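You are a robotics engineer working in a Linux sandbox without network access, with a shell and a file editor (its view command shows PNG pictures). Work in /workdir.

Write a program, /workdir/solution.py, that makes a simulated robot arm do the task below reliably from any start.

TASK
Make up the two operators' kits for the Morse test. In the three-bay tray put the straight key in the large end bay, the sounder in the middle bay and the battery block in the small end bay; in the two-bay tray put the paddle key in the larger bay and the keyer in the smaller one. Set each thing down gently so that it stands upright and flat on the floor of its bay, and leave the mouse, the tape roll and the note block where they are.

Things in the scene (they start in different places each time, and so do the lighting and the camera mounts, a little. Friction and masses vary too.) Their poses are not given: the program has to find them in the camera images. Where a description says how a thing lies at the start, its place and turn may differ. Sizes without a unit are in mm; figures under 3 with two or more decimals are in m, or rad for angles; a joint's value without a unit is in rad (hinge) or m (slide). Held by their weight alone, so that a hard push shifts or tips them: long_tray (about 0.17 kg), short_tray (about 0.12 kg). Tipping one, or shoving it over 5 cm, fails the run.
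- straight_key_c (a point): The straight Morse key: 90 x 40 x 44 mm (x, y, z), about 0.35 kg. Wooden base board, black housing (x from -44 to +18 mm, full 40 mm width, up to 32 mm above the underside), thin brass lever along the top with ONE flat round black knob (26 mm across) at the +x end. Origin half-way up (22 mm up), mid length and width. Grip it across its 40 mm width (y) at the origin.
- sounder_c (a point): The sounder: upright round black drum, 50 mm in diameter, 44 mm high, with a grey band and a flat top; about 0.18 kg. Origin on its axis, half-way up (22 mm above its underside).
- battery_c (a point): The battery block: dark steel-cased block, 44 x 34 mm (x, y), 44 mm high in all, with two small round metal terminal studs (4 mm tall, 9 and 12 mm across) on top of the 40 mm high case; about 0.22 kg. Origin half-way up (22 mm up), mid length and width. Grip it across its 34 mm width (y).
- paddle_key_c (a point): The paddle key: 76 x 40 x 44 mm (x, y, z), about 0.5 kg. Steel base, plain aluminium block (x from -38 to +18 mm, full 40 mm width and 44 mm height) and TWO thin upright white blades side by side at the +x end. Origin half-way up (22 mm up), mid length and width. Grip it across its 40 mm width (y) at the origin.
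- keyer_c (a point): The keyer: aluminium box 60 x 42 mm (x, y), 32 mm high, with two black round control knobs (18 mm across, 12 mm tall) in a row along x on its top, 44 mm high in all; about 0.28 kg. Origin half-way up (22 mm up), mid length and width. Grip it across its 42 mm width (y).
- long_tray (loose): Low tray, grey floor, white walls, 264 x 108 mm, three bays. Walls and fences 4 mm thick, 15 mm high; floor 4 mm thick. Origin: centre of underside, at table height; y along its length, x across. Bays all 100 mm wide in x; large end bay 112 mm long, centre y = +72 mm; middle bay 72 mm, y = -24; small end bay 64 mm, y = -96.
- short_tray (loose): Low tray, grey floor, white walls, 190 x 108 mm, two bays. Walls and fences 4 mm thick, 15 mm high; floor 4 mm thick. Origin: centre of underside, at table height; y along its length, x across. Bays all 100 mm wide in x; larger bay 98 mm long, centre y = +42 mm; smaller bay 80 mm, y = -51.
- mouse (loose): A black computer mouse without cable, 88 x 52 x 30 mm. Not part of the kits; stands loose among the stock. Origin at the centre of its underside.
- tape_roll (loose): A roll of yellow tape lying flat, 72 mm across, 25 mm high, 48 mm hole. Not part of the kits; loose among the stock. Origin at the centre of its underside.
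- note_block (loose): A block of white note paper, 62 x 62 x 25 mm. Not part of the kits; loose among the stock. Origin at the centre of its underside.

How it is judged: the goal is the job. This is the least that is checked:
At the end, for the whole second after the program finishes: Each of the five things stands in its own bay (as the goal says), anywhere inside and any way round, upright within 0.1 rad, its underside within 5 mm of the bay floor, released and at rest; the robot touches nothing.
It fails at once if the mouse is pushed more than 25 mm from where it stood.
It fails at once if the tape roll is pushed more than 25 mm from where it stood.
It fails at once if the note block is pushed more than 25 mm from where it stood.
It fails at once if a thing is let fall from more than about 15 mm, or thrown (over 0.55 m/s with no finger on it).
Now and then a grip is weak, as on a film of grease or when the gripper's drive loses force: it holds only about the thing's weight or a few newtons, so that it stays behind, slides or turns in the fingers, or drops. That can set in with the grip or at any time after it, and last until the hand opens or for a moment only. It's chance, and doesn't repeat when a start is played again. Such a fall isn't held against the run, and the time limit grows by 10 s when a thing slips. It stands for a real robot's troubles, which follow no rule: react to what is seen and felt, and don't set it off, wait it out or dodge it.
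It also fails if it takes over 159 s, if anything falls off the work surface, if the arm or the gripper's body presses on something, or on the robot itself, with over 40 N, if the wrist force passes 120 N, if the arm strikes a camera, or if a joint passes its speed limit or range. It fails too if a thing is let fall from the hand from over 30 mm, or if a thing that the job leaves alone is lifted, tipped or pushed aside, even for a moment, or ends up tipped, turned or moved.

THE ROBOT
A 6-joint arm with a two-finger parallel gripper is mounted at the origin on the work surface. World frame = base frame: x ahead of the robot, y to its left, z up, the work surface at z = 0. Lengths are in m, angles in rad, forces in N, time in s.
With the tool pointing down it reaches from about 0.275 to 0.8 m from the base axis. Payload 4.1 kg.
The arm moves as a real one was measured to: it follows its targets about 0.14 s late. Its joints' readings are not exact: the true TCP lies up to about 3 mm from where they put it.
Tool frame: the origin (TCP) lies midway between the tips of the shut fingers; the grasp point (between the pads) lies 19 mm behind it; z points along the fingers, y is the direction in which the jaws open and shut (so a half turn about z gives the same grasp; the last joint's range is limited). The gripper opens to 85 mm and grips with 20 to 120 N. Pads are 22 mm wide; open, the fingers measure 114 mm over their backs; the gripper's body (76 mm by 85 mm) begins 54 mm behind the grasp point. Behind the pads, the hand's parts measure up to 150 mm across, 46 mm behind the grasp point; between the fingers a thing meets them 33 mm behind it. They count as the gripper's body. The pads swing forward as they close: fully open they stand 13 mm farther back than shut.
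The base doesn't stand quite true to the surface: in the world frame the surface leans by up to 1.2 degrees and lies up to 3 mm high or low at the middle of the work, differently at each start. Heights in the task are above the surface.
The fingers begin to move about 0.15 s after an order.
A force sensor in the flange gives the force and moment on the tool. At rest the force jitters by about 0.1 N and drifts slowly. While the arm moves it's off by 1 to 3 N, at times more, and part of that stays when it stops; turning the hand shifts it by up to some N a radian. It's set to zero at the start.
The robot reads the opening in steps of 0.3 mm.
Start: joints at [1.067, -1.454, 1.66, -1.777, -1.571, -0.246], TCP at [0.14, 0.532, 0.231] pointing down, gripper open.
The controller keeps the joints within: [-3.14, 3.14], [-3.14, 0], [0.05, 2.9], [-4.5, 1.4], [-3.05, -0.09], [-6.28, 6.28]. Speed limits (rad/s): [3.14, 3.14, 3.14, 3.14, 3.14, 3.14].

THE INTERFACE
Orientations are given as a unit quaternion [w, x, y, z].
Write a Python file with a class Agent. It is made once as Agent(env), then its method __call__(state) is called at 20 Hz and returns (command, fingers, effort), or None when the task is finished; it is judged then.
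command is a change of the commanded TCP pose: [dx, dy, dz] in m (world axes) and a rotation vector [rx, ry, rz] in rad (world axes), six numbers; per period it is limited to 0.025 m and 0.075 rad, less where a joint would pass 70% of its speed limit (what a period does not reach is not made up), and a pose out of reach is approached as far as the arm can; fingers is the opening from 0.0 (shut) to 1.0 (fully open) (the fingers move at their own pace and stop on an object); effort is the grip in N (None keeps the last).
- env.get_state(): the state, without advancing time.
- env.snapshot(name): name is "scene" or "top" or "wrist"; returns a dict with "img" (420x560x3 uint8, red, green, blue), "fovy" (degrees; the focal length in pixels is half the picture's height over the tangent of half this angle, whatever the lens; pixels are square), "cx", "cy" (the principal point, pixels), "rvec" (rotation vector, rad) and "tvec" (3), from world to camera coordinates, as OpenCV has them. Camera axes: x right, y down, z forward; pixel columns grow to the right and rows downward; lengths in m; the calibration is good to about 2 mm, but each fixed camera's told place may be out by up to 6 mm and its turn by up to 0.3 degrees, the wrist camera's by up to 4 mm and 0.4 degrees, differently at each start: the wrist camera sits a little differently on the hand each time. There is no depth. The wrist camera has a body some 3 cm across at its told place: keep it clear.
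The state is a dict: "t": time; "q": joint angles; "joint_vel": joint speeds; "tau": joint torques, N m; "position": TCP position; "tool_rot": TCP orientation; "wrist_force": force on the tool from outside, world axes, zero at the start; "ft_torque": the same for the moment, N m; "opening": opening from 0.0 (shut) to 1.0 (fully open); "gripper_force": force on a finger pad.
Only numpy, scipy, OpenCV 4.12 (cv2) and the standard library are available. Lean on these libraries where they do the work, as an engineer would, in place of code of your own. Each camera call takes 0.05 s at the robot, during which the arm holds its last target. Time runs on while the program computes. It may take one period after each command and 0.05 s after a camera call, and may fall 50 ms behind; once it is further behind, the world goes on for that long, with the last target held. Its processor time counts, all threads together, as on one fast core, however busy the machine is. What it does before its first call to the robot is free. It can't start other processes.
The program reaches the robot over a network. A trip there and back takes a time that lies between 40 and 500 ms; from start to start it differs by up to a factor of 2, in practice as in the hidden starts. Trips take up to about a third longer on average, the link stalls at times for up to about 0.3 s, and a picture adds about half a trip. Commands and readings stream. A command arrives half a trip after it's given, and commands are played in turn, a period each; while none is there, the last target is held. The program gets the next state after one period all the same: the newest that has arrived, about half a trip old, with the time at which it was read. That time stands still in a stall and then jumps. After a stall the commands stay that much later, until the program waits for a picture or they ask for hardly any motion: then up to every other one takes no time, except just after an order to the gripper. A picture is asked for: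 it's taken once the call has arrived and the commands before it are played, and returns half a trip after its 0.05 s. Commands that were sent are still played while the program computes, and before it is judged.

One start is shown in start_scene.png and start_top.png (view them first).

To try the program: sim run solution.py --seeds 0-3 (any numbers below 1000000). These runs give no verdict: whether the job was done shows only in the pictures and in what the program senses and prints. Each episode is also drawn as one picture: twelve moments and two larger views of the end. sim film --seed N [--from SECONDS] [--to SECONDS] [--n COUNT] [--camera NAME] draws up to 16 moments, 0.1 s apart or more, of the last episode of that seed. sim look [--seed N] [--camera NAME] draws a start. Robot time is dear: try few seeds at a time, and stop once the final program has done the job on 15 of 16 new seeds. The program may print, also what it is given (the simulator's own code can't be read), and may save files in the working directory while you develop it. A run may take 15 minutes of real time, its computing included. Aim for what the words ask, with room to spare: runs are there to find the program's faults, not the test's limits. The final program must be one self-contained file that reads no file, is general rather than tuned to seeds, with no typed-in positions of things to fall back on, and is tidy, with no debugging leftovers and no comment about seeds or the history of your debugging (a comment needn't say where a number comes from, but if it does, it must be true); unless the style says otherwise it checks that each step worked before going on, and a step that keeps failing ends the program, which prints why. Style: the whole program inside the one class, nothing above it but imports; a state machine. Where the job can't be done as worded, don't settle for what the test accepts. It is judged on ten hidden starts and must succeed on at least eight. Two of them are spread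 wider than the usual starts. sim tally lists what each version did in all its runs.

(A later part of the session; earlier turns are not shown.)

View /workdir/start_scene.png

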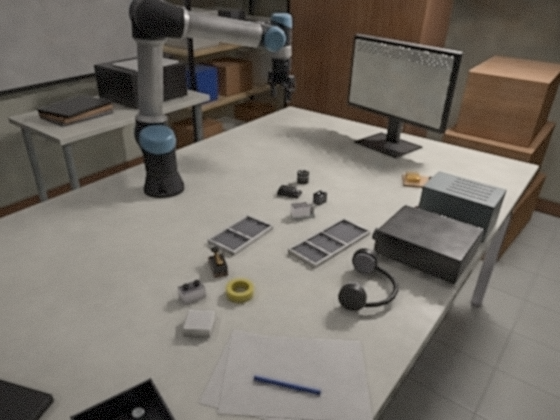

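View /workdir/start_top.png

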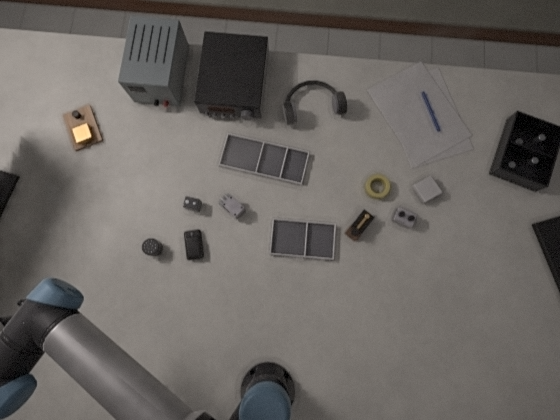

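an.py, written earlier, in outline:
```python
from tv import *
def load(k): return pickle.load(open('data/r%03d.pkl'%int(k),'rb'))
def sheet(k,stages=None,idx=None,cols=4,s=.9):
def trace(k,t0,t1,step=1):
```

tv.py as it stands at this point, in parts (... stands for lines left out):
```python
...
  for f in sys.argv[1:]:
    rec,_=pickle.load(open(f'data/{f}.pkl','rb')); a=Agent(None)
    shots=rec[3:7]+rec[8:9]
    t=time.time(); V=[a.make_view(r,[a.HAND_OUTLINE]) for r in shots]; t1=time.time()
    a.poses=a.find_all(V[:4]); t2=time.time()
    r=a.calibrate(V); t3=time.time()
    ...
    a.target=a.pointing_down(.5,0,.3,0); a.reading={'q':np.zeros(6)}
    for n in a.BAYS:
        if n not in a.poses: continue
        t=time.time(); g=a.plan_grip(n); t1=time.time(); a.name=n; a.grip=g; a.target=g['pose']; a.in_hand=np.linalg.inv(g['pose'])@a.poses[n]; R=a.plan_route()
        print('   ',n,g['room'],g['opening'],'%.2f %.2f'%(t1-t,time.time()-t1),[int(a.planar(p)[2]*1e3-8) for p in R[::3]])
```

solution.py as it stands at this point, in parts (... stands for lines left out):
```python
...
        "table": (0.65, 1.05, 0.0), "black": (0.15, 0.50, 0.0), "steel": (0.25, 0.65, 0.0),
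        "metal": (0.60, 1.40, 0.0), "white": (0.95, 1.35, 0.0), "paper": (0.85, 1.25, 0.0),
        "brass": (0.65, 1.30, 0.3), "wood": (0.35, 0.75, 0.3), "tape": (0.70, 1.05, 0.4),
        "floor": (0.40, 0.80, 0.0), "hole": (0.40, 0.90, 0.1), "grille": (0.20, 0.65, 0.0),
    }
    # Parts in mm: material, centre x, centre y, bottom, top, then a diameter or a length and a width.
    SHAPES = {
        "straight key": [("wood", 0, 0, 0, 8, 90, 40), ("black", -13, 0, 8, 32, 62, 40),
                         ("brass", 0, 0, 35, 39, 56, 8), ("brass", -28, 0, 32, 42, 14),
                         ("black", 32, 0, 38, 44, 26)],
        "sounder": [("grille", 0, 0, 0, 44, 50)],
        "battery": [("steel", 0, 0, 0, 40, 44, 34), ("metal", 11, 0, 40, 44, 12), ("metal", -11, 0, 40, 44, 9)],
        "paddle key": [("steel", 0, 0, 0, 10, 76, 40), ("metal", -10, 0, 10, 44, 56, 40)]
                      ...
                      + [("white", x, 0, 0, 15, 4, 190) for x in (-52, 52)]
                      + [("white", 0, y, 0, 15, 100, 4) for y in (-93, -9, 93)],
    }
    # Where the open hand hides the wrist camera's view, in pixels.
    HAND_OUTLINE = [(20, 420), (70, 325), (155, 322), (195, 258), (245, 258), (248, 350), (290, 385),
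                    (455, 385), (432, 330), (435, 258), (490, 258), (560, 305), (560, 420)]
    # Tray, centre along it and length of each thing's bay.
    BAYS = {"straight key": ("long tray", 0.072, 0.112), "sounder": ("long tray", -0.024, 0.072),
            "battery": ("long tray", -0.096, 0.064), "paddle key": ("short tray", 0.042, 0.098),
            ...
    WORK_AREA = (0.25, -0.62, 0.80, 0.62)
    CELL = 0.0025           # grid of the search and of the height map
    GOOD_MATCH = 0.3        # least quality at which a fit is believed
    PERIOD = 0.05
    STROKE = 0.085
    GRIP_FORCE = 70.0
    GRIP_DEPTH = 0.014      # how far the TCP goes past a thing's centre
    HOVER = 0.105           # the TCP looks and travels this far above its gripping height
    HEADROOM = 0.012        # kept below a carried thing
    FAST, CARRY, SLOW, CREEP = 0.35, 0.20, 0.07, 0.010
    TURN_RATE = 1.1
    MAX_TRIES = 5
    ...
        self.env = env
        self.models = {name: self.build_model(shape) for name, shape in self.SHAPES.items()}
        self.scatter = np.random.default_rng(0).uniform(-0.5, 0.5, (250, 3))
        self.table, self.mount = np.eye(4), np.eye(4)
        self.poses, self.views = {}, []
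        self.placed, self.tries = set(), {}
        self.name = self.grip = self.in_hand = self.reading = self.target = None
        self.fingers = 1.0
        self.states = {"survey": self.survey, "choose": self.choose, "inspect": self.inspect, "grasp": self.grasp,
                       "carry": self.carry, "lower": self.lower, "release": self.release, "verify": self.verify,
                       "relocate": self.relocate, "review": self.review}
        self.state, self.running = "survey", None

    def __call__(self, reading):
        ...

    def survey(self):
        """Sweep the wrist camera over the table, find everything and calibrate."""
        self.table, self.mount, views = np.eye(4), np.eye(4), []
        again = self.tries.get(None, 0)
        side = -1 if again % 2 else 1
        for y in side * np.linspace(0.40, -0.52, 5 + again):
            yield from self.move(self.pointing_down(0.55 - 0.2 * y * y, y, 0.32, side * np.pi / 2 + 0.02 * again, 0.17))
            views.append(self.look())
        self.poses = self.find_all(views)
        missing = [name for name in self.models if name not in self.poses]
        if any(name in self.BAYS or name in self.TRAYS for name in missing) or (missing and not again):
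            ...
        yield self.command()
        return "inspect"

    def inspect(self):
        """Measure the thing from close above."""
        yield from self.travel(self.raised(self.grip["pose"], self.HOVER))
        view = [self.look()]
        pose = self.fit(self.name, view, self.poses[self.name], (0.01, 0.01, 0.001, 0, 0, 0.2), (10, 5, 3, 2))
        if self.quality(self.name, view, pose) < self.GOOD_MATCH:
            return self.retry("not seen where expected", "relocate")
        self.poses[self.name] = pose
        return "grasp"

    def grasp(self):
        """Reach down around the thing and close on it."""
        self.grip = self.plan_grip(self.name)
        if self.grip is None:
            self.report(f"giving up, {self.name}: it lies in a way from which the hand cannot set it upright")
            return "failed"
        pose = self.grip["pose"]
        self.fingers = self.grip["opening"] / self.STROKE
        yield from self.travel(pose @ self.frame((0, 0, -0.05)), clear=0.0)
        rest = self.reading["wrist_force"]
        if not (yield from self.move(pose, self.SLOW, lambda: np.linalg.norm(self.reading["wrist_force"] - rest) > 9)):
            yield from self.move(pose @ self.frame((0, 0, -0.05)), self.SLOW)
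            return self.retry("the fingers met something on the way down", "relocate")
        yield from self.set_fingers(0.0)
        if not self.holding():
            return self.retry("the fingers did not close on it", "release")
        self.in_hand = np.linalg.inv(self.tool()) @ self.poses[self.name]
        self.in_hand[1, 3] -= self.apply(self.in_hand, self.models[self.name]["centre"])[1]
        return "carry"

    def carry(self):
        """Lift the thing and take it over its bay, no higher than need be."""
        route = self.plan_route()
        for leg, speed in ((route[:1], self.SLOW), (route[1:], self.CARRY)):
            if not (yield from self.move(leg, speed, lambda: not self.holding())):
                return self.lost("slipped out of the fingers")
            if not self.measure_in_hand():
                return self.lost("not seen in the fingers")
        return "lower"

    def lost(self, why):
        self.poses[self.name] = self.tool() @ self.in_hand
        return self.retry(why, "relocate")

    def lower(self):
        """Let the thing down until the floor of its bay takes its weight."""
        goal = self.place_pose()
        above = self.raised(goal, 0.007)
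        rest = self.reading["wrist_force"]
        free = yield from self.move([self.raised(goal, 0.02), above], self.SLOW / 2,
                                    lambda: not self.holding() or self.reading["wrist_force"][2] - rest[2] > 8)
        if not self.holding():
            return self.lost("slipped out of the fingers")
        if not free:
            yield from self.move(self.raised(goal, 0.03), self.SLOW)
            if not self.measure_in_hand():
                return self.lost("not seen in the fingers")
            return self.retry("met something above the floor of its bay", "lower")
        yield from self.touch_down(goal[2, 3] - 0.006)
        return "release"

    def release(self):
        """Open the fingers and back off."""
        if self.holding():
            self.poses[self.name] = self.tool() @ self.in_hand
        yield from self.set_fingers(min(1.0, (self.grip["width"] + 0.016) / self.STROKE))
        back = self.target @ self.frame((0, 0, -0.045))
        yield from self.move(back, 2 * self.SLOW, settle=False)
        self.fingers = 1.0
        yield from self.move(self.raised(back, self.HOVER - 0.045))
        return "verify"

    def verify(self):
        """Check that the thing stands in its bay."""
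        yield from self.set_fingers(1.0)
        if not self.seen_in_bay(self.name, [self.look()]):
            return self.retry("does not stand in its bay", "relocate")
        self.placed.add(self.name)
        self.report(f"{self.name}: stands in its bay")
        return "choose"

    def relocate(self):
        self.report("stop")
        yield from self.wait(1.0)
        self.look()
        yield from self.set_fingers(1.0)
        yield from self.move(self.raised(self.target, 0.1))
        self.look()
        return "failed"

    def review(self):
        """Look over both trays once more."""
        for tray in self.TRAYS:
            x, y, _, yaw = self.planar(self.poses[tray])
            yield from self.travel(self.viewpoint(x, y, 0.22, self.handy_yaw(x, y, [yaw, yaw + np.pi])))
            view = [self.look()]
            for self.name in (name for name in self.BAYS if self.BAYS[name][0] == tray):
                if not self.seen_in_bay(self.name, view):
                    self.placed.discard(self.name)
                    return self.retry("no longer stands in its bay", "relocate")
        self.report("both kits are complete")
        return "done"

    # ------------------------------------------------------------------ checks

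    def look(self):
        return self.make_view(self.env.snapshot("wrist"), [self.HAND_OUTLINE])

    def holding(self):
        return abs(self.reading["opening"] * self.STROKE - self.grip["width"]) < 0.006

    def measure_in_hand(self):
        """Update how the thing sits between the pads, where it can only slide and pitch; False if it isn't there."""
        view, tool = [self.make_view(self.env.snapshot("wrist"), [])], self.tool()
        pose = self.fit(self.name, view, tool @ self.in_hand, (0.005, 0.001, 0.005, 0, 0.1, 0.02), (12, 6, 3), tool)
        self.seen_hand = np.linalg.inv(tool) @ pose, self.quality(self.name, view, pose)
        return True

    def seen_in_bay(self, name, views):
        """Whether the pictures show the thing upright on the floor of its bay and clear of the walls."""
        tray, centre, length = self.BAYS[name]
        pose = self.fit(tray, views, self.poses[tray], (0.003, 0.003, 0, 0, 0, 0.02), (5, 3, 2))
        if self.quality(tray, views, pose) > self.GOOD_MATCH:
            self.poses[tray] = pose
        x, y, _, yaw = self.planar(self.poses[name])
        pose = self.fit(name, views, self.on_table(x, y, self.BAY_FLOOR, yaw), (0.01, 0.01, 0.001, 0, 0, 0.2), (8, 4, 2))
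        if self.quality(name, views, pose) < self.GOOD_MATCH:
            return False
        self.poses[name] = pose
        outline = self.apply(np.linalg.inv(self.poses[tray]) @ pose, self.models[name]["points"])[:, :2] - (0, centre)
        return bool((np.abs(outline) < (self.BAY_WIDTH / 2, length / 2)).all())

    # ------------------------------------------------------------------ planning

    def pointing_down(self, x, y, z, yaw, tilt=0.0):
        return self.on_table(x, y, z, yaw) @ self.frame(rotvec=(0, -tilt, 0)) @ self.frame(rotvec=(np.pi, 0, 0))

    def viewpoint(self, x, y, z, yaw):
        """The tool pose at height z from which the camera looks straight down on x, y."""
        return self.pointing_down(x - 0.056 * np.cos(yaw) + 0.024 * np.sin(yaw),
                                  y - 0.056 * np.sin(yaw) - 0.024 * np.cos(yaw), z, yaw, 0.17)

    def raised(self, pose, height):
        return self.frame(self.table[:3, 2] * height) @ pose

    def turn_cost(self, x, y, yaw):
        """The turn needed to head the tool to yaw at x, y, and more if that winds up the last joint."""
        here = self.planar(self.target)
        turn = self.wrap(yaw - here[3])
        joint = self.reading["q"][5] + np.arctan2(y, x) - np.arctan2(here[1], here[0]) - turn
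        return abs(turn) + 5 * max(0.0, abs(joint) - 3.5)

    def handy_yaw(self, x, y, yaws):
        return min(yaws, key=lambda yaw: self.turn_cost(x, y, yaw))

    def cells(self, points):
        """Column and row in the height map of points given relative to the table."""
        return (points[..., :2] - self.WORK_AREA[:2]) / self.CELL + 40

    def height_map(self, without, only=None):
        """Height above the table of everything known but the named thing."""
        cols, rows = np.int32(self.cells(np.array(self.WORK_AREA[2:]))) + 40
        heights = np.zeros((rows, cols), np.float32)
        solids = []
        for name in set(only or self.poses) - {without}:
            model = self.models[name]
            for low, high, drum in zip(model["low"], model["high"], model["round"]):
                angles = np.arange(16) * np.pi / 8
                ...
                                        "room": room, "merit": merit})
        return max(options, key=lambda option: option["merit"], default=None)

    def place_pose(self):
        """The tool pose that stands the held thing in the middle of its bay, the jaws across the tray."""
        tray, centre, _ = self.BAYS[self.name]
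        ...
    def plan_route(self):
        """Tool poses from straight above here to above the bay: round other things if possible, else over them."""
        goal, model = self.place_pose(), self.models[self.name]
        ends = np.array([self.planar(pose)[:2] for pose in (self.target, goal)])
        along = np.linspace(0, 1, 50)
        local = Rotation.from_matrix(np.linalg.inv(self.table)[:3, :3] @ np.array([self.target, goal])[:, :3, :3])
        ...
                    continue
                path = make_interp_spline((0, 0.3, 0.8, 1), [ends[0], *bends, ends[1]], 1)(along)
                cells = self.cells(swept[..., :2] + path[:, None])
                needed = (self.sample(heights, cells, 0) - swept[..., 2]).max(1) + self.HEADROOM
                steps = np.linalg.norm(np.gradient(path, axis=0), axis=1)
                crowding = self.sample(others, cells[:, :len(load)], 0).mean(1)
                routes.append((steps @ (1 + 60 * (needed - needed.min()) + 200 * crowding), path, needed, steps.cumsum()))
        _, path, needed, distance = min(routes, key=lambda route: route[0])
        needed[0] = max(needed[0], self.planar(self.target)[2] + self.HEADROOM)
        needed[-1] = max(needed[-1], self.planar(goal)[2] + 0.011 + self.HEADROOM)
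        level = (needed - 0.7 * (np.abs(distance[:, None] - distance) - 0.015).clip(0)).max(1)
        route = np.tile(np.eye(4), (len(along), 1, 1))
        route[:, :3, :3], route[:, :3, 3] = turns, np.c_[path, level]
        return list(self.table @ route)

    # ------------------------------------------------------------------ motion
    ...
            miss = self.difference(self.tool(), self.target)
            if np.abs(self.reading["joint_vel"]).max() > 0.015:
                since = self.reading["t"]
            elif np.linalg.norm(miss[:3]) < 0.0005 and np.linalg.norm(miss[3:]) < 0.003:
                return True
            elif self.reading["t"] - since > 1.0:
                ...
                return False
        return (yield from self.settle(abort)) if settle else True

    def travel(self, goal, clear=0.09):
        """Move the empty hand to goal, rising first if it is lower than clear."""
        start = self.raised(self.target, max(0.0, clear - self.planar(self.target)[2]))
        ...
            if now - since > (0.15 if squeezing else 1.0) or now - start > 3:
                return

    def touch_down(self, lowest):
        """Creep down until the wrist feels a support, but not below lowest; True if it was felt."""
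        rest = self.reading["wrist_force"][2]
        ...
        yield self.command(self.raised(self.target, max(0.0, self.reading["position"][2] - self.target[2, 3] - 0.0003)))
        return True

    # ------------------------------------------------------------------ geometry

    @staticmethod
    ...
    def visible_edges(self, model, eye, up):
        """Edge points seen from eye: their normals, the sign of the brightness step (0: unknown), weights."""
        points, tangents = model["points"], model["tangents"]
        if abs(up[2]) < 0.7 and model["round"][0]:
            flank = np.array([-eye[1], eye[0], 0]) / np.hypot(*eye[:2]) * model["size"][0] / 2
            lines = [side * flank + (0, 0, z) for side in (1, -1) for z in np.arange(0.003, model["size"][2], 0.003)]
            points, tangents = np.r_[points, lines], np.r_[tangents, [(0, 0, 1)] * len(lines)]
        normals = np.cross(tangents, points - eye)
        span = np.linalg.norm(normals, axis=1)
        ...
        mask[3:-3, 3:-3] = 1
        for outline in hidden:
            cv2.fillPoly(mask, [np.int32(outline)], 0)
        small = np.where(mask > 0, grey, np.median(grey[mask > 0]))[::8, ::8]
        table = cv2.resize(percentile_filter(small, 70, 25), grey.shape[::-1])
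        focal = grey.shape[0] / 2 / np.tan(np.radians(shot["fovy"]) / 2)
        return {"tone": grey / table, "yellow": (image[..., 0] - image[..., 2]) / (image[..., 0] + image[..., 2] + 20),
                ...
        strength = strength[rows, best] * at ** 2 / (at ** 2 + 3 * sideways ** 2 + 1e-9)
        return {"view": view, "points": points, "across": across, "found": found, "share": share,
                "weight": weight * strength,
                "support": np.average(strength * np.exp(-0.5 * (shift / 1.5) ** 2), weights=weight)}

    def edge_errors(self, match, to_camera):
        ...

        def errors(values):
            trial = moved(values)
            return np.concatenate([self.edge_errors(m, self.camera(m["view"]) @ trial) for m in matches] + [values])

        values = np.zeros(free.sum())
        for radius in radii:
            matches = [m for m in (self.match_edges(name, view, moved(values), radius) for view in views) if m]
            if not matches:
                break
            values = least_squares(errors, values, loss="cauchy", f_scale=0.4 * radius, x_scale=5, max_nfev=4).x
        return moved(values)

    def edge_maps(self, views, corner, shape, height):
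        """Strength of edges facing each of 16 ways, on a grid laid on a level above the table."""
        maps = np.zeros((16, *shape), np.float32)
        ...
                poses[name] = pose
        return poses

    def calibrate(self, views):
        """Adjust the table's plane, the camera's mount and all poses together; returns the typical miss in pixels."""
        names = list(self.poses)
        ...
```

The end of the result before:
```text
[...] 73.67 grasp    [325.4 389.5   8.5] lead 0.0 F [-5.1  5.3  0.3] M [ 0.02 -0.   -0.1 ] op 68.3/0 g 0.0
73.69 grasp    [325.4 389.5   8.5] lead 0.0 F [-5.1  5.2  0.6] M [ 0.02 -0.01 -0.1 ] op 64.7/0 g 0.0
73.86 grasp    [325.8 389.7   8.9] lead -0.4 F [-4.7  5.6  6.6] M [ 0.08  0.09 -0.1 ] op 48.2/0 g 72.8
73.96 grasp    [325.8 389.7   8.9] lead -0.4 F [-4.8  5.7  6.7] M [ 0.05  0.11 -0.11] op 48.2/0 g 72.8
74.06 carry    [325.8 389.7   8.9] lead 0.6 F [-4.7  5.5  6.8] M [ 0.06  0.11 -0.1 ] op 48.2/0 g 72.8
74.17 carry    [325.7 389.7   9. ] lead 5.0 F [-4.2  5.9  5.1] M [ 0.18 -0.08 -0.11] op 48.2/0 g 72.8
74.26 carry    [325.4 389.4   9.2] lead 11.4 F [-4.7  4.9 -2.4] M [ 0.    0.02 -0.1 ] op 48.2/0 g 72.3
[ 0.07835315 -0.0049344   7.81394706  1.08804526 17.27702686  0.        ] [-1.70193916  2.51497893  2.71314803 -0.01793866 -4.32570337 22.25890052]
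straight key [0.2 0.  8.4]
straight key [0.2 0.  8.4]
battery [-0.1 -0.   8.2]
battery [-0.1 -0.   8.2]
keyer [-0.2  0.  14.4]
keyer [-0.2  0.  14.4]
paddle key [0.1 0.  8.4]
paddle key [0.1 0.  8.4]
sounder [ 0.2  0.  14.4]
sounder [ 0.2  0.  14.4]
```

```bash
cd /workdir; python3 -c "
from an import *
trace(0,47.1,50.6,3)"
```

```text
47.11 carry    [542. 286.  11.] lead 12.6 F [-4.8  2.  -2.2] M [ 0.12 -0.05 -0.04] op 41.3/0 g 18.4
47.25 carry    [541.9 285.9  18. ] lead 8.4 F [-5.7  1.9 -2.4] M [ 0.01 -0.   -0.04] op 40.1/0 g 78.0
47.40 carry    [542.1 286.   24.5] lead 2.0 F [-5.2  0.8 -2.4] M [ 0.02  0.   -0.05] op 40.1/0 g 78.0
47.55 carry    [542. 286.  26.] lead 0.5 F [-5.3  1.1 -3. ] M [ 0.01 -0.   -0.05] op 40.1/0 g 78.0
47.83 carry    [542.  286.   26.1] lead 0.3 F [-5.4  1.4 -2.9] M [ 0.01 -0.01 -0.04] op 40.1/0 g 78.0
47.98 carry    [542.2 285.7  26.1] lead 0.2 F [-5.3  1.4 -2.9] M [ 0.04  0.02 -0.04] op 40.1/0 g 78.0
48.13 carry    [544.2 282.4  26.1] lead 0.1 F [-5.7  1.5 -3.1] M [ 0.11  0.06 -0.04] op 40.1/0 g 78.0
48.28 carry    [551.6 270.9  26.1] lead -0.1 F [-5.4  1.6 -3.4] M [ 0.12  0.06 -0.04] op 40.1/0 g 78.0
48.43 carry    [564.5 250.9  26.1] lead -0.1 F [-7.2  1.7 -3.3] M [ 0.05  0.02 -0.04] op 40.1/0 g 78.0
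48.58 carry    [579.3 227.5  26.1] lead 0.2 F [-4.4  1.3 -2.8] M [ 0.02 -0.07 -0.06] op 40.1/0 g 78.0
48.73 carry    [586.1 203.2  26.1] lead 0.6 F [-4.4  1.6 -3.4] M [ 0.02 -0.21 -0.08] op 40.1/0 g 78.0
48.88 carry    [578.1 180.3  26.1] lead 0.6 F [-5.6  2.8 -2.6] M [ 0.02 -0.04 -0.06] op 40.1/0 g 78.0
49.03 carry    [565.3 154.8  26.2] lead 2.9 F [-5.   3.4 -2.3] M [ 0.02 -0.   -0.07] op 40.1/0 g 78.0
49.18 carry    [552.6 130.7  26.9] lead 14.2 F [-4.9  3.6 -4.4] M [ 0.01 -0.01 -0.09] op 40.1/0 g 78.1
49.33 carry    [541.1 108.7  34.7] lead 7.1 F [-5.8  4.6 -2.3] M [ 0.04 -0.02 -0.1 ] op 40.1/0 g 78.1
49.48 carry    [526.7  83.5  40.5] lead 1.4 F [-4.   5.1 -4.1] M [-0.04 -0.12 -0.1 ] op 40.1/0 g 78.1
49.62 carry    [506.8  64.7  41.2] lead 0.8 F [-6.8  5.3 -3.3] M [ 0.   -0.04 -0.11] op 40.1/0 g 78.1
49.77 carry    [482.7  47.9  41.3] lead 0.6 F [-4.3  4.1 -3.3] M [ 0.01  0.02 -0.11] op 40.1/0 g 78.1
49.93 carry    [460.4  33.2  41.3] lead 0.4 F [-4.5  5.2 -2.9] M [-0.04  0.1  -0.1 ] op 40.1/0 g 78.1
50.08 carry    [448.1  25.2  41.3] lead 0.2 F [-4.4  5.8 -3.2] M [-0.03  0.1  -0.1 ] op 40.1/0 g 78.1
50.23 carry    [444.3  22.7  41.3] lead 0.1 F [-4.6  5.1 -2.8] M [ 0.    0.03 -0.1 ] op 40.1/0 g 78.1
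50.51 lower    [443.5  22.2  41.2] lead -0.3 F [-4.9  5.6 -2.5] M [ 0.03 -0.01 -0.1 ] op 40.1/0 g 78.1
```

```bash
cd /workdir; python3 - <<'E'
s=open('solution.py').read()
def between(a,b,new):
    global s
    i=s.index(a); j=s.index(b,i); s=s[:i]+new+s[j:]
def rep(a,b):
    global s
    assert s.count(a)==1,(a,s.count(a)); s=s.replace(a,b)
rep('''[("grille", 0, 0, 0, 44, 50)],''','''[("black", 0, 0, 0, 27, 50), ("band", 0, 0, 27, 34, 50), ("grille", 0, 0, 34, 44, 50)],''')
rep('''"grille": (0.20, 0.65, 0.0),
''','''"grille": (0.20, 0.65, 0.0),
        "band": (0.50, 0.95, 0.0),
''')
between('    # Where the open hand hides','    # Tray, centre','''    # Where the two halves of the open hand hide the wrist camera's view, in pixels.
    HAND_OUTLINES = ([(-60, 420), (70, 325), (155, 322), (195, 258), (245, 258), (248, 350), (290, 385), (380, 385), (380, 420)],
                     [(380, 420), (380, 385), (455, 385), (432, 330), (435, 258), (490, 258), (640, 360), (640, 420)])
''')
rep('HEADROOM = 0.012 ','HEADROOM = 0.014 ')
rep('0.35, 0.20, 0.07, 0.010','0.35, 0.20, 0.07, 0.005')
rep('self.poses, self.views = {}, []','self.poses = {}')
rep('self.name = self.grip = self.in_hand = self.reading','self.name = self.grip = self.in_hand = self.spot = self.reading')
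between('        self.states = {','        self.state, self.running = "survey"','''        self.states = {state.__name__: state for state in (
            self.survey, self.choose, self.inspect, self.grasp, self.carry, self.lower, self.release, self.verify,
            self.let_go, self.relocate, self.review)}
''')
between('        self.table, self.mount, views =','        self.poses = self.find_all','''        self.table, self.mount = np.eye(4), np.eye(4)
        again = self.tries.get(None, 0)
        side = -1 if again % 2 else 1
        views = yield from self.sweep(side, 5 + again)
''')
between('    def inspect(self):','    def review(self):','''    def inspect(self):
        """Measure the thing from close above."""
        yield from self.travel(self.raised(self.grip["pose"], self.HOVER))
        view = [self.look()]
        pose = self.fit(self.name, view, self.poses[self.name], self.SLIDING, (10, 5, 3, 2))
        if self.quality(self.name, view, pose) < self.GOOD_MATCH:
            return self.retry("not seen where expected", "relocate")
        self.poses[self.name] = pose
        return "grasp"

    def grasp(self):
        """Reach down around the thing and close on it."""
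        self.grip = self.plan_grip(self.name)
        if self.grip is None:
            self.report(f"giving up, {self.name}: it lies in a way from which the hand cannot set it upright")
            return "failed"
        pose = self.grip["pose"]
        ready = pose @ self.frame((0, 0, -0.055))
        self.fingers = self.grip["opening"] / self.STROKE
        yield from self.travel(ready, self.planar(ready)[2])
        rest = self.reading["wrist_force"]

        def blocked():
            return self.reading["wrist_force"][2] - rest[2] > 6

        if not (yield from self.move(pose, self.SLOW / (2 if self.name in self.tries else 1), blocked)):
            yield from self.back_off(ready)
            return self.retry("the fingers met something on the way down", "relocate")
        yield from self.set_fingers(0.0)
        self.in_hand = np.linalg.inv(self.tool()) @ self.poses[self.name]
        self.in_hand[1, 3] -= self.apply(self.in_hand, self.models[self.name]["centre"])[1]
        if not self.holding() or self.weak():
            return self.retry("the fingers did not get a firm hold", "release")
        return "carry"

    def carry(self):
        """Take the thing over its bay, looking at it after the lift, before the tray and over the bay."""
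        tray, centre, _ = self.BAYS[self.name]
        self.spot = self.bay_spot(self.poses[tray] @ self.frame((0, centre, self.BAY_FLOOR)))
        route, brink = self.plan_route()
        watchful = not self.weak()
        for leg, speed in ((route[:1], self.SLOW), (route[1:brink], self.CARRY), (route[brink:], 0.7 * self.CARRY)):
            if not leg:
                continue
            firm = yield from self.move(leg, speed, lambda: not self.holding() or (watchful and self.weak()))
            if not firm:
                yield from self.settle()
            before = self.in_hand
            if not self.holding() or not self.measure_in_hand():
                return self.retry("slipped from the fingers", "let_go")
            if firm and self.in_hand is before:
                continue
            if np.linalg.norm((self.tool() @ self.in_hand - self.spot)[:2, 3]) < 0.025:
                return self.retry("the grip gave way over its bay", "lower")
            below = self.free_spot_below()
            if below is None:
                return self.retry("the grip gave way, with no room to put it down", "carry")
            self.spot = below
            return self.retry("the grip gave way, putting it down to grip afresh", "lower")
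        return "lower"

    def lower(self):
        """Let the thing down, level, until the surface takes its weight."""
        goal = self.spot @ np.linalg.inv(self.in_hand)
        tips = self.apply(np.linalg.inv(self.spot) @ goal, self.hand_points(self.grip["width"]))
        above = self.raised(goal, 0.005)
        level = self.raised(goal, max(0.005, (self.target[2, 3] - goal[2, 3])))
        if np.abs(self.difference(self.target, level)).max() > 0.003:
            yield from self.move(level, self.SLOW)
        rest = self.reading["wrist_force"][2]

        def blocked():
            return not self.holding() or self.reading["wrist_force"][2] - rest > 5

        clear = yield from self.move(above, self.SLOW / 2.5, blocked)
        if not self.holding():
            return self.retry("slipped from the fingers", "let_go")
        if not clear:
            yield from self.back_off(self.raised(self.tool(), 0.008))
            if not self.measure_in_hand():
                return self.retry("slipped from the fingers", "let_go")
            return self.retry("touched too soon", "lower" if self.tries.get(self.name, 0) < 3 else "let_go")
        if not (yield from self.touch_down(goal[2, 3] - min(0.007, tips[:, 2].min()))) and self.holding():
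            # No support was felt: either the thing is sliding up a weak grip or it still hangs in the air.
            before = self.in_hand
            if self.measure_in_hand() and self.in_hand is before:
                return self.retry("felt no surface under it", "let_go")
        self.poses[self.name] = self.spot
        return "release"

    def release(self):
        """Open the fingers just enough and back off."""
        yield from self.set_fingers(min(1.0, (self.grip["width"] + 0.016) / self.STROKE))
        back = self.target @ self.frame((0, 0, -0.055))
        yield from self.move(back, 2 * self.SLOW, settle=False)
        self.fingers = 1.0
        yield from self.move(self.raised(back, self.HOVER - 0.055))
        yield from self.set_fingers(1.0)
        return "verify"

    def verify(self):
        """Check that the thing stands in its bay; if it stands on the table, it is gripped again."""
        view = [self.look()]
        x, y, z, yaw = self.planar(self.poses[self.name])
        if z < self.BAY_FLOOR / 2 and self.poses[self.name][2, 2] > 0.99:
            pose = self.fit(self.name, view, self.poses[self.name], self.SLIDING, (10, 5, 3, 2))
            if self.quality(self.name, view, pose) < self.SURE_MATCH:
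                return "relocate"
            self.poses[self.name] = pose
            return "grasp"
        if not self.seen_in_bay(self.name, view):
            return self.retry("not seen standing in its bay", "relocate")
        self.placed.add(self.name)
        self.report(f"{self.name}: stands in its bay")
        return "choose"

    def let_go(self):
        """After a slip: if anything still hangs in the fingers, let it down on whatever is below before opening."""
        self.poses[self.name] = self.tool() @ self.in_hand
        yield from self.set_fingers(0.0)
        if self.reading["opening"] > 0.05:
            yield from self.touch_down(self.target[2, 3] - self.planar(self.target)[2] + 0.002, 2 * self.CREEP)
            yield from self.set_fingers(min(1.0, self.reading["opening"] + 0.2))
        yield from self.move(self.raised(self.target, 0.06), 2 * self.SLOW, settle=False)
        return "relocate"

    def relocate(self):
        """Find a thing that is not where it should be, however it lies, and whatever it has disturbed."""
        x, y = self.planar(self.poses[self.name])[:2]
        yaw = self.planar(self.target)[3]
        self.fingers, views = 1.0, []
        for aside in (-0.07, 0.07):
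            yield from self.travel(self.viewpoint(x - aside * np.sin(yaw), y + aside * np.cos(yaw), 0.17, yaw))
            yield from self.set_fingers(1.0)
            views.append(self.look())
        for name in self.poses.keys() - {self.name}:
            if np.hypot(*(self.planar(self.poses[name])[:2] - (x, y))) < (0.22 if name in self.TRAYS else 0.12):
                self.refresh(name, views)
        mark, pose = self.find_fallen(views, (x - 0.1, y - 0.1, x + 0.1, y + 0.1))
        if mark < self.GOOD_MATCH:
            mark, pose = self.find_fallen((yield from self.sweep(1 if y > 0 else -1, 5)), self.WORK_AREA)
            if mark > self.GOOD_MATCH:
                self.poses[self.name] = pose
            return self.retry("not found nearby, searched the whole table", "relocate")
        self.poses[self.name] = pose
        self.report(f"{self.name}: found leaning {np.degrees(np.arccos(min(1, pose[:3, 2] @ self.table[:3, 2]))):.0f} degrees")
        if pose[2, 2] > 0.99 and self.seen_in_bay(self.name, views):
            self.placed.add(self.name)
            self.report(f"{self.name}: stands in its bay")
            return "choose"
        return "grasp"

''')
between('    def look(self):','    # ------------------------------------------------------------------ planning','''    def look(self):
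        inward = (1 - self.reading["opening"]) * np.array([100, 0])
        return self.make_view(self.env.snapshot("wrist"), [self.HAND_OUTLINES[0] + inward, self.HAND_OUTLINES[1] - inward])

    def sweep(self, side, count):
        """Pictures of the whole work area, starting on the left (side 1) or on the right (-1)."""
        views = []
        for y in side * np.linspace(0.40, -0.52, count):
            yield from self.travel(self.pointing_down(0.55 - 0.2 * y * y, y, 0.32, side * np.pi / 2, 0.17))
            views.append(self.look())
        return views

    def holding(self):
        return abs(self.reading["opening"] * self.STROKE - self.grip["width"]) < 0.005

    def weak(self):
        return self.reading["gripper_force"] < self.GRIP_FORCE / 2

    def measure_in_hand(self):
        """Whether the thing is seen between the pads; in_hand is replaced if it has slid or pitched there."""
        name, view, tool = self.name, [self.look()], self.tool()
        freedom, pads = (0.005, 0.002, 0.005, 0, 0.1, 0.03), self.frame((0, 0, -0.019))
        pose = self.fit(name, view, tool @ self.in_hand, freedom, (8, 4, 3), tool)
        mark = self.quality(name, view, pose)
        if mark < self.SURE_MATCH:
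            starts = [tool @ pads @ self.frame((0, 0, slide), (0, pitch, 0)) @ np.linalg.inv(pads) @ self.in_hand
                      for slide in np.arange(-0.008, 0.03, 0.004) for pitch in np.linspace(-0.9, 0.9, 13)]
            other = self.best_fit(name, view, starts, freedom, tool)
            if other[0] > mark + 0.08:
                mark, pose = other
        seen, centre = np.linalg.inv(tool) @ pose, self.models[name]["centre"]
        slid = np.linalg.norm((self.apply(seen, centre) - self.apply(self.in_hand, centre))[[0, 2]])
        if slid > 0.005 or abs(self.difference(self.in_hand, seen)[4]) > 0.09:
            self.in_hand = seen
            return mark > self.GOOD_MATCH
        return mark > self.GOOD_MATCH / 2

    def refresh(self, name, views):
        """Follow something that may have been nudged."""
        pose = self.fit(name, views, self.poses[name], self.SLIDING)
        mark = self.quality(name, views, pose)
        if mark < self.SURE_MATCH:
            x, y, z, _ = self.planar(self.poses[name])
            starts = self.search(name, views, (x - 0.04, y - 0.04, x + 0.04, y + 0.04), {}, self.frame((0, 0, z)))
            mark, pose = max((mark + 0.1, pose), self.best_fit(name, views, starts, self.SLIDING), key=lambda fit: fit[0])
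        if mark > self.SURE_MATCH:
            self.poses[name] = pose

    def seen_in_bay(self, name, views):
        """Whether the pictures show the thing upright on the floor of its bay and inside its walls."""
        tray, centre, length = self.BAYS[name]
        self.refresh(tray, views)
        x, y, _, yaw = self.planar(self.poses[name])
        pose = self.fit(name, views, self.on_table(x, y, self.BAY_FLOOR, yaw), self.SLIDING, (10, 5, 3, 2))
        outline = self.apply(np.linalg.inv(self.poses[tray]) @ pose, self.models[name]["points"])[:, :2] - (0, centre)
        if self.quality(name, views, pose) < self.GOOD_MATCH or (np.abs(outline) > (self.BAY_WIDTH / 2, length / 2)).any():
            return False
        self.poses[name] = pose
        return True

''')
between('    def place_pose(self):','        ends = np.array','''    def bay_spot(self, bay):
        """How the held thing is to stand in the middle of a bay, with the jaws across the tray."""
        jaw = self.in_hand[1, :3]
        spots = [bay @ self.frame(rotvec=(0, 0, turn - np.arctan2(jaw[1], jaw[0]))) for turn in (0, np.pi)]
        return min(spots, key=lambda spot: self.turn_cost(*self.planar(spot @ np.linalg.inv(self.in_hand))[[0, 1, 3]]))

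    def free_spot_below(self):
        """How the held thing would stand on the table right below it, or None if something is in the way."""
        pose, model = self.tool() @ self.in_hand, self.models[self.name]
        x, y = self.apply(np.linalg.inv(self.table) @ pose, model["centre"])[:2]
        jaw = self.in_hand[1, :3]
        spot = self.on_table(x, y, 0, self.planar(self.target)[3] - np.pi / 2 - np.arctan2(jaw[1], jaw[0]))
        hand = self.apply(np.linalg.inv(self.in_hand), self.hand_points(self.grip["width"] + 0.008))
        points = self.apply(np.linalg.inv(self.table) @ spot, np.r_[model["points"], hand])
        heights = self.sample(self.widened(self.height_map(self.name), self.CELL), self.cells(points), 0)
        return spot if (heights < points[:, 2].clip(0) + 0.001).all() else None

    def plan_route(self):
        """Tool poses from above here to above the bay, round other things if possible, else over them.

        Also returns how many of them come before the brink of the tray.
        """
        goal, model = self.spot @ np.linalg.inv(self.in_hand), self.models[self.name]
''')
rep('''                needed = (self.sample(heights, cells, 0) - swept[..., 2]).max(1) + self.HEADROOM
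''','''                below = self.sample(heights, cells, 0)
                needed = (below - swept[..., 2]).max(1) + self.HEADROOM
''')
rep('''routes.append((steps @ (1 + 60 * (needed - needed.min()) + 200 * crowding), path, needed, steps.cumsum()))
        _, path, needed, distance =''','''cost = steps @ (1 + 100 * below[:, :len(load)].max(1) + 200 * crowding)
                routes.append((cost, path, needed, steps.cumsum(), np.flatnonzero(below[:, :len(load)].max(1) == 0)))
        _, path, needed, distance, free =''')
rep('return list(self.table @ route)','return list(self.table @ route), free[-1] + 1 if len(free) and distance[free[-1]] > 0.03 else 1')
rep('< 0.0005 and np.linalg.norm(miss[3:]) < 0.003','< 0.001 and np.linalg.norm(miss[3:]) < 0.005')
rep('''    def travel(self''','''    def back_off(self, goal):
        """Take the target back to where the arm is, to end a push at once, then retreat to goal."""
        yield self.command(self.tool())
        yield from self.move(goal, self.SLOW)

    def travel(self''')
between('    def touch_down(self','    # ------------------------------------------------------------------ geometry','''    def touch_down(self, lowest, speed=CREEP):
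        """Creep down until the wrist feels a support, but not below lowest; True if it was felt."""
        rest, arrived = self.reading["wrist_force"][2], None
        while self.reading["wrist_force"][2] - rest < 2.5:
            if self.target[2, 3] <= lowest or self.reading["opening"] < 0.05:
                arrived = arrived or self.reading["t"]
                if self.reading["t"] - arrived > 0.5:
                    return False
            # The target never gets far ahead of the last reading, so a stalled link cannot build up force.
            leading = self.reading["position"][2] - self.target[2, 3] > 0.3 * speed
            yield self.command(None if arrived or leading else self.raised(self.target, -speed * self.PERIOD))
        yield self.command(self.raised(self.target, max(0.0, self.reading["position"][2] - self.target[2, 3] - 0.0003)))
        return True

''')
rep('''    PERIOD = 0.05''','''    SURE_MATCH = 0.45       # quality at which no better fit is looked for
    SLIDING = (0.01, 0.01, 0, 0, 0, 0.2)    # freedom in a fit of something that stands flat
    PERIOD = 0.05''')
rep("[::8, ::8]","[::12, ::12]"); rep("percentile_filter(small, 70, 25)","percentile_filter(small, 78, 23)")
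rep('''np.exp(-0.5 * (shift / 1.5) ** 2)''','''np.exp(-0.5 * (shift / (0.75 * radius)) ** 2)''')
rep('''            return np.concatenate([self.edge_errors(m, self.camera(m["view"]) @ trial) for m in matches] + [values])
''','''            miss = np.concatenate([self.edge_errors(m, self.camera(m["view"]) @ trial) for m in matches])
            return np.r_[miss / (1 + (miss / (0.4 * radius)) ** 2) ** 0.35, 1.5 * values]
''')
rep('loss="cauchy", f_scale=0.4 * radius, x_scale=5, max_nfev=4','x_scale=5, max_nfev=4')
rep('''    def edge_maps(''','''    def best_fit(self, name, views, starts, freedom, axes=None, keep=5):
        """Refine the most promising of many starting poses; returns the best quality and its pose."""
        def promise(pose):
            return sum(m["support"] for m in (self.match_edges(name, view, pose, 5) for view in views) if m)

        poses = [self.fit(name, views, start, freedom, (8, 4, 2), axes) for start in sorted(starts, key=promise)[-keep:]]
        return max(((self.quality(name, views, pose), pose) for pose in poses), key=lambda fit: fit[0])

    def edge_maps(''')
rep('''if abs(up[2]) < 0.7 and model["round"][0]:
            flank = np.array([-eye[1], eye[0], 0]) / np.hypot(*eye[:2]) * model["size"][0] / 2
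            lines = [side * flank + (0, 0, z) for side in (1, -1) for z in np.arange(0.003, model["size"][2], 0.003)]
''','''if model["round"][0] and np.hypot(*eye[:2]) > model["size"][0]:
            radius = model["size"][0] / 2
            flanks = np.arctan2(eye[1], eye[0]) + np.array([1, -1]) * np.arccos(radius / np.hypot(*eye[:2]))
            lines = [(radius * np.cos(a), radius * np.sin(a), z) for a in flanks for z in np.arange(0.003, model["size"][2], 0.003)]
''')
rep('''    def calibrate(''','''    def find_fallen(self, views, area):
        """Quality and pose of the best match for the current thing: flat, leaning on something or toppled."""
        name, model, cache = self.name, self.models[self.name], {}
        heights, loose = self.height_map(name), (0.01, 0.01, 0.006, 0.2, 0.2, 0.2)
        turns = [(0, 0, 0), (0, 0.5, 0), (0, -0.5, 0), (0.5, 0, 0), (-0.5, 0, 0), (1, 0, 0)]
        fits = []
        for turn in turns[:2] + turns[-1:] if model["round"][0] else turns:
            rest = self.frame(rotvec=np.pi * np.array(turn))
            rest[:3, 3] = -self.apply(rest, model["centre"]) + (0, 0, np.abs(rest[2, :3]) @ model["size"] / 2)
            for start in self.search(name, views, area, cache, rest, 2 if any(turn) else 3):
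                middle = self.apply(np.linalg.inv(self.table) @ start, model["centre"])
                support = float(self.sample(heights, self.cells(middle[None]), 0)[0])
                if support > 0.02:
                    continue
                near = views if len(views) < 3 else [self.clearest(views, start)]
                pose = self.fit(name, near, self.raised(start, min(support, self.BAY_FLOOR)), self.SLIDING, (7, 4, 2))
                fits.append((self.quality(name, near, pose) + (0.05 if any(turn) else 0.1), pose))
                if self.sample(heights, self.cells(self.apply(np.linalg.inv(self.table) @ pose, model["points"])), 0).max() > 0.01:
                    top = start @ np.linalg.inv(rest) @ self.frame((0, 0, middle[2] * 2))
                    leans = [self.raised(top @ self.frame(rotvec=lean) @ np.linalg.inv(top) @ start, 0.009) for lean in
                             0.3 * np.array([(0, 0, 0), (1, 0, 0), (-1, 0, 0), (0, 1, 0), (0, -1, 0)])]
                    fits.append(self.best_fit(name, near, leans, loose, keep=2 if any(turn) else 4))
            if max((fit[0] for fit in fits), default=0) > self.SURE_MATCH + 0.15:
                break
        return max(fits, key=lambda fit: fit[0], default=(0.0, None))

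    def calibrate(''')
open('solution.py','w').write(s)
E
sed -i 's/\[a.HAND_OUTLINE\]/a.HAND_OUTLINES/; s/R=a.plan_route()/a.spot=a.bay_spot(a.poses[a.BAYS[n][0]]@a.frame((0,a.BAYS[n][1],.004))); R,b=a.plan_route(); print(b,end="")/' tv.py
python3 tv.py s0 s1 s3 | cut -c1-260
cat > th.py <<'E'
from an import *
class Env:
    def snapshot(s,n): return s.r
def setup(a,r):
    a.env.r=r; a.mount=r['mount']; a.table=r['table']; a.reading=r['state']; a.poses=dict(r['poses']); a.name=r['thing']; a.in_hand=r['in_hand']; a.grip=r['grip']; a.target=a.tool()
if __name__=='__main__':
  shots,log,notes=load(sys.argv[1]); a=Agent(Env()); Q=[]
  q0=a.quality
  def q(*x): v=q0(*x); Q.append(v); return v
  a.quality=q
  for i,r in enumerate(shots):
    if r['stage']=='carry':
        out=[]
        for sl,pi in ((0,0),(.007,0),(.014,0),(.002,.2),(.005,-.35),(.02,.5)):
            setup(a,r); pads=a.frame((0,0,-.019)); c=a.models[a.name]['centre']
            a.in_hand=np.linalg.inv(pads@a.frame((0,0,sl),(0,pi,0))@np.linalg.inv(pads))@r['in_hand']; Q.clear(); t=time.time()
            ok=a.measure_in_hand()
            out.append('%d %.2f/%.2f %s %.2f'%(ok,Q[0],max(Q),((a.apply(a.in_hand,c)-a.apply(r['in_hand'],c))[[0,2]]*1e3).round(),a.difference(r['in_hand'],a.in_hand)[4]))
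        print(i,r['thing'][:6],' | '.join(out),'%.2f'%(time.time()-t))
    if r['stage'] in('inspect','verify'):
        setup(a,r); x,y=a.planar(a.poses[a.name])[:2]; Q.clear(); t=time.time(); m,p=a.find_fallen([a.look()],(x-.1,y-.1,x+.1,y+.1))
        print(i,r['stage'],a.name,'%.2f'%m,((a.planar(p)-a.planar(r['poses'][a.name]))*1e3).round(),p[2,2].round(2),np.round(Q,2),'%.2f'%(time.time()-t))
E
python3 th.py 0
```

```text
s0 times 0.13 2.47 0.96 [ 1.5  2.1  3.1 -1.7 -1.6 27.7] [ 0.   0.  -3.  15.6 -3.1  0. ] res 0.314 {'long t': 0.81, 'short ': 0.8, 'note b': 0.73, 'batter': 0.73, 'paddle': 0.67, 'sounde': 0.73, 'keyer': 0.59, 'straig': 0.67, 'tape r': 0.64, 'mouse': 0.52}
28    straight key 0.012 0.064 0.01 0.04 [13, 13, 13, 13, 13, 13, 13, 14, 13, 28, 28, 28, 28, 28, 28, 28, 28]
34    sounder 0.012 0.07400000000000001 0.06 0.03 [14, 13, 13, 13, 13, 13, 13, 13, 13, 13, 13, 28, 28, 28, 28, 28, 29]
16    battery 0.012 0.058 0.01 0.03 [14, 14, 14, 14, 14, 28, 28, 28, 28, 27, 28, 28, 28, 28, 28, 28, 28]
27    paddle key 0.012 0.064 0.01 0.03 [14, 14, 14, 14, 14, 14, 14, 19, 29, 29, 29, 29, 29, 29, 29, 29, 29]
46    keyer 0.012 0.066 0.01 0.03 [13, 13, 13, 13, 13, 13, 13, 13, 13, 13, 13, 20, 20, 24, 28, 22, 28]
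s1 times 0.09 1.67 1.07 [ 0.3  0.7  3.2 -0.1 -4.2 22.5] [  0.2   0.1 -15.1  10.7 -25.7   0. ] res 0.324 {'note b': 0.9, 'batter': 0.87, 'short ': 0.78, 'paddle': 0.8, 'sounde': 0.77, 'long t': 0.78, 'straig': 0.77, 'keyer': 0.67, 'tape r': 0.69, 'mouse': 0.53}
34    straight key 0.012 0.064 0.01 0.03 [13, 13, 13, 13, 28, 28, 28, 28, 28, 28, 20, 28, 28, 28, 28, 28, 28]
34    sounder 0.012 0.07400000000000001 0.07 0.03 [13, 14, 13, 26, 39, 39, 39, 39, 39, 22, 14, 28, 28, 28, 28, 28, 29]
42    battery 0.012 0.058 0.01 0.03 [13, 13, 13, 13, 13, 13, 13, 13, 13, 13, 13, 14, 13, 13, 28, 28, 28]
36    paddle key 0.012 0.064 0.01 0.03 [14, 14, 14, 14, 14, 14, 14, 14, 14, 14, 14, 23, 29, 29, 29, 29, 29]
34    keyer 0.012 0.066 0.01 0.04 [13, 41, 58, 58, 57, 41, 28, 28, 28, 13, 13, 28, 28, 28, 28, 28, 28]
s3 times 0.08 2.25 1.14 [ 0.8 -0.6  1.9  4.  -0.9 26.1] [ 0.  -0.  -3.2 19.7  0.5  0. ] res 0.321 {'short ': 0.86, 'note b': 0.85, 'batter': 0.83, 'long t': 0.79, 'paddle': 0.79, 'sounde': 0.81, 'straig': 0.76, 'keyer': 0.67, 'mouse': 0.55, 'tape r': 0.65}
14    straight key 0.012 0.064 0.01 0.04 [13, 13, 13, 13, 28, 28, 28, 28, 28, 28, 28, 28, 28, 28, 28, 28, 28]
43    sounder 0.012 0.07400000000000001 0.06 0.03 [13, 13, 13, 13, 13, 13, 13, 13, 13, 13, 13, 13, 13, 13, 28, 28, 28]
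26    battery 0.012 0.058 0.01 0.02 [13, 13, 13, 13, 13, 15, 22, 28, 28, 28, 28, 28, 28, 28, 28, 29, 29]
35    paddle key 0.012 0.064 0.01 0.03 [14, 14, 24, 39, 39, 39, 31, 19, 14, 14, 14, 28, 29, 29, 29, 29, 29]
38    keyer 0.01 0.066 0.01 0.03 [13, 13, 13, 13, 13, 13, 13, 13, 13, 13, 13, 13, 28, 28, 28, 28, 28]
6 inspect straight key 0.78 [-1. -2. -0. -6.] 1.0 [0.68 0.26 0.15] 0.10
7 straig 1 0.60/0.60 [0. 0.] 0.00 | 1 0.57/0.57 [ 0. -7.] 0.00 | 1 0.52/0.52 [-1. -3.] 0.05 | 1 0.51/0.51 [ 0. -2.] -0.09 | 1 0.22/0.60 [ 0. -3.] -0.06 | 1 0.15/0.58 [ 1. -3.] -0.05 0.25
8 straig 1 0.56/0.56 [0. 0.] 0.00 | 1 0.48/0.48 [ 0. -7.] 0.00 | 1 0.38/0.55 [0. 1.] 0.01 | 1 0.44/0.56 [0. 0.] -0.01 | 1 0.23/0.54 [0. 0.] -0.01 | 1 0.06/0.56 [0. 1.] -0.00 0.34
9 verify straight key 0.60 [-0. -1.  2.  5.] 1.0 [ 0.5   0.04 -0.18  0.04  0.12  0.01  0.11  0.08  0.01  0.08  0.15] 0.29
10 inspect battery 0.97 [ 0. -1.  0.  3.] 1.0 [0.87 0.17 0.23] 0.07
11 batter 1 0.78/0.78 [0. 0.] 0.00 | 1 0.77/0.77 [-1. -1.] 0.00 | 1 0.00/0.78 [-0. -2.] -0.01 | 1 0.45/0.45 [-1. -2.] -0.20 | 1 0.55/0.55 [ 0. -5.] 0.35 | 1 -0.06/0.79 [-0. -3.] -0.02 0.23
12 batter 1 0.56/0.56 [0. 0.] 0.00 | 1 0.56/0.56 [-0. -2.] -0.01 | 1 0.00/0.55 [-1. -2.] -0.01 | 1 0.39/0.55 [-0. -2.] -0.01 | 1 0.33/0.56 [-1. -1.] -0.01 | 1 -0.19/0.56 [-1. -1.] -0.00 0.23
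13 verify battery 0.69 [-0. -1.  2. -4.] 1.0 [0.59 0.27 0.28] 0.08
14 inspect keyer 0.65 [ 1. -3. -0. 10.] 1.0 [0.55 0.18 0.23] 0.10
15 keyer 1 0.34/0.35 [0. 0.] 0.00 | 1 0.28/0.39 [ 0. -4.] -0.09 | 1 0.16/0.42 [ -1. -19.] 0.75 | 1 0.36/0.36 [-2. -2.] -0.20 | 1 0.26/0.35 [-2. -2.] -0.17 | 1 0.28/0.39 [ 1. -5.] -0.13 0.18
16 keyer 1 0.34/0.34 [0. 0.] 0.00 | 1 0.21/0.24 [ 0. -7.] 0.00 | 0 0.11/0.25 [-1. -5.] -0.18 | 1 0.24/0.25 [-2. -2.] -0.20 | 0 0.11/0.23 [-1. -3.] -0.14 | 1 0.21/0.33 [ 2. -4.] -0.03 0.19
17 verify keyer 0.66 [  -0.   -1.    2. 3168.] 1.0 [0.56 0.26 0.15] 0.08
18 inspect paddle key 0.75 [ 0. -1. -0. -2.] 1.0 [0.65 0.37] 0.11
19 paddle 1 0.49/0.49 [0. 0.] 0.00 | 1 0.32/0.48 [-0.  0.] -0.03 | 1 0.04/0.48 [-1.  1.] -0.03 | 1 0.20/0.49 [ 0. -0.] -0.04 | 1 0.04/0.49 [-0. -0.] -0.04 | 1 0.14/0.48 [-0.  0.] -0.03 0.37
20 paddle 1 0.58/0.58 [0. 0.] 0.00 | 1 0.48/0.48 [ 0. -7.] 0.00 | 1 0.15/0.55 [ 0. -0.] -0.02 | 1 0.41/0.56 [ 0. -1.] -0.03 | 1 0.11/0.56 [ 0. -1.] -0.02 | 1 0.00/0.56 [ 0. -2.] -0.03 0.31
21 verify paddle key 0.73 [-0. -0.  0. -3.] 1.0 [0.63 0.49 0.34 0.18 0.5  0.4  0.14 0.1  0.09 0.15 0.14] 0.22
22 inspect sounder 0.74 [  -1.   -3.    0. -185.] 1.0 [0.64 0.08 0.02] 0.05
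23 sounde 1 0.71/0.71 [0. 0.] 0.00 | 1 0.59/0.59 [ 0. -7.] 0.00 | 1 0.40/0.73 [ 0. -2.] -0.00 | 1 0.71/0.71 [-5.  0.] -0.32 | 1 0.14/0.76 [-5.  0.] -0.31 | 1 0.00/0.70 [ 0. -2.] -0.00 0.20
24 sounde 1 0.70/0.70 [0. 0.] 0.00 | 1 0.72/0.72 [ 0. -2.] -0.00 | 1 0.39/0.71 [  0. -14.] 0.00 | 1 0.71/0.71 [-5. -0.] -0.31 | 1 0.37/0.70 [-0. -2.] -0.00 | 1 0.00/0.75 [  1. -13.] -0.32 0.20
25 verify sounder 0.59 [ -29.   67.   19. 2314.] 0.31 [0.49 0.21 0.11 0.15 0.18 0.22 0.21 0.25 0.23 0.19 0.22 0.26 0.59 0.32 0.21 0.26 0.28 0.25 0.16 0.09 0.15] 0.34
```

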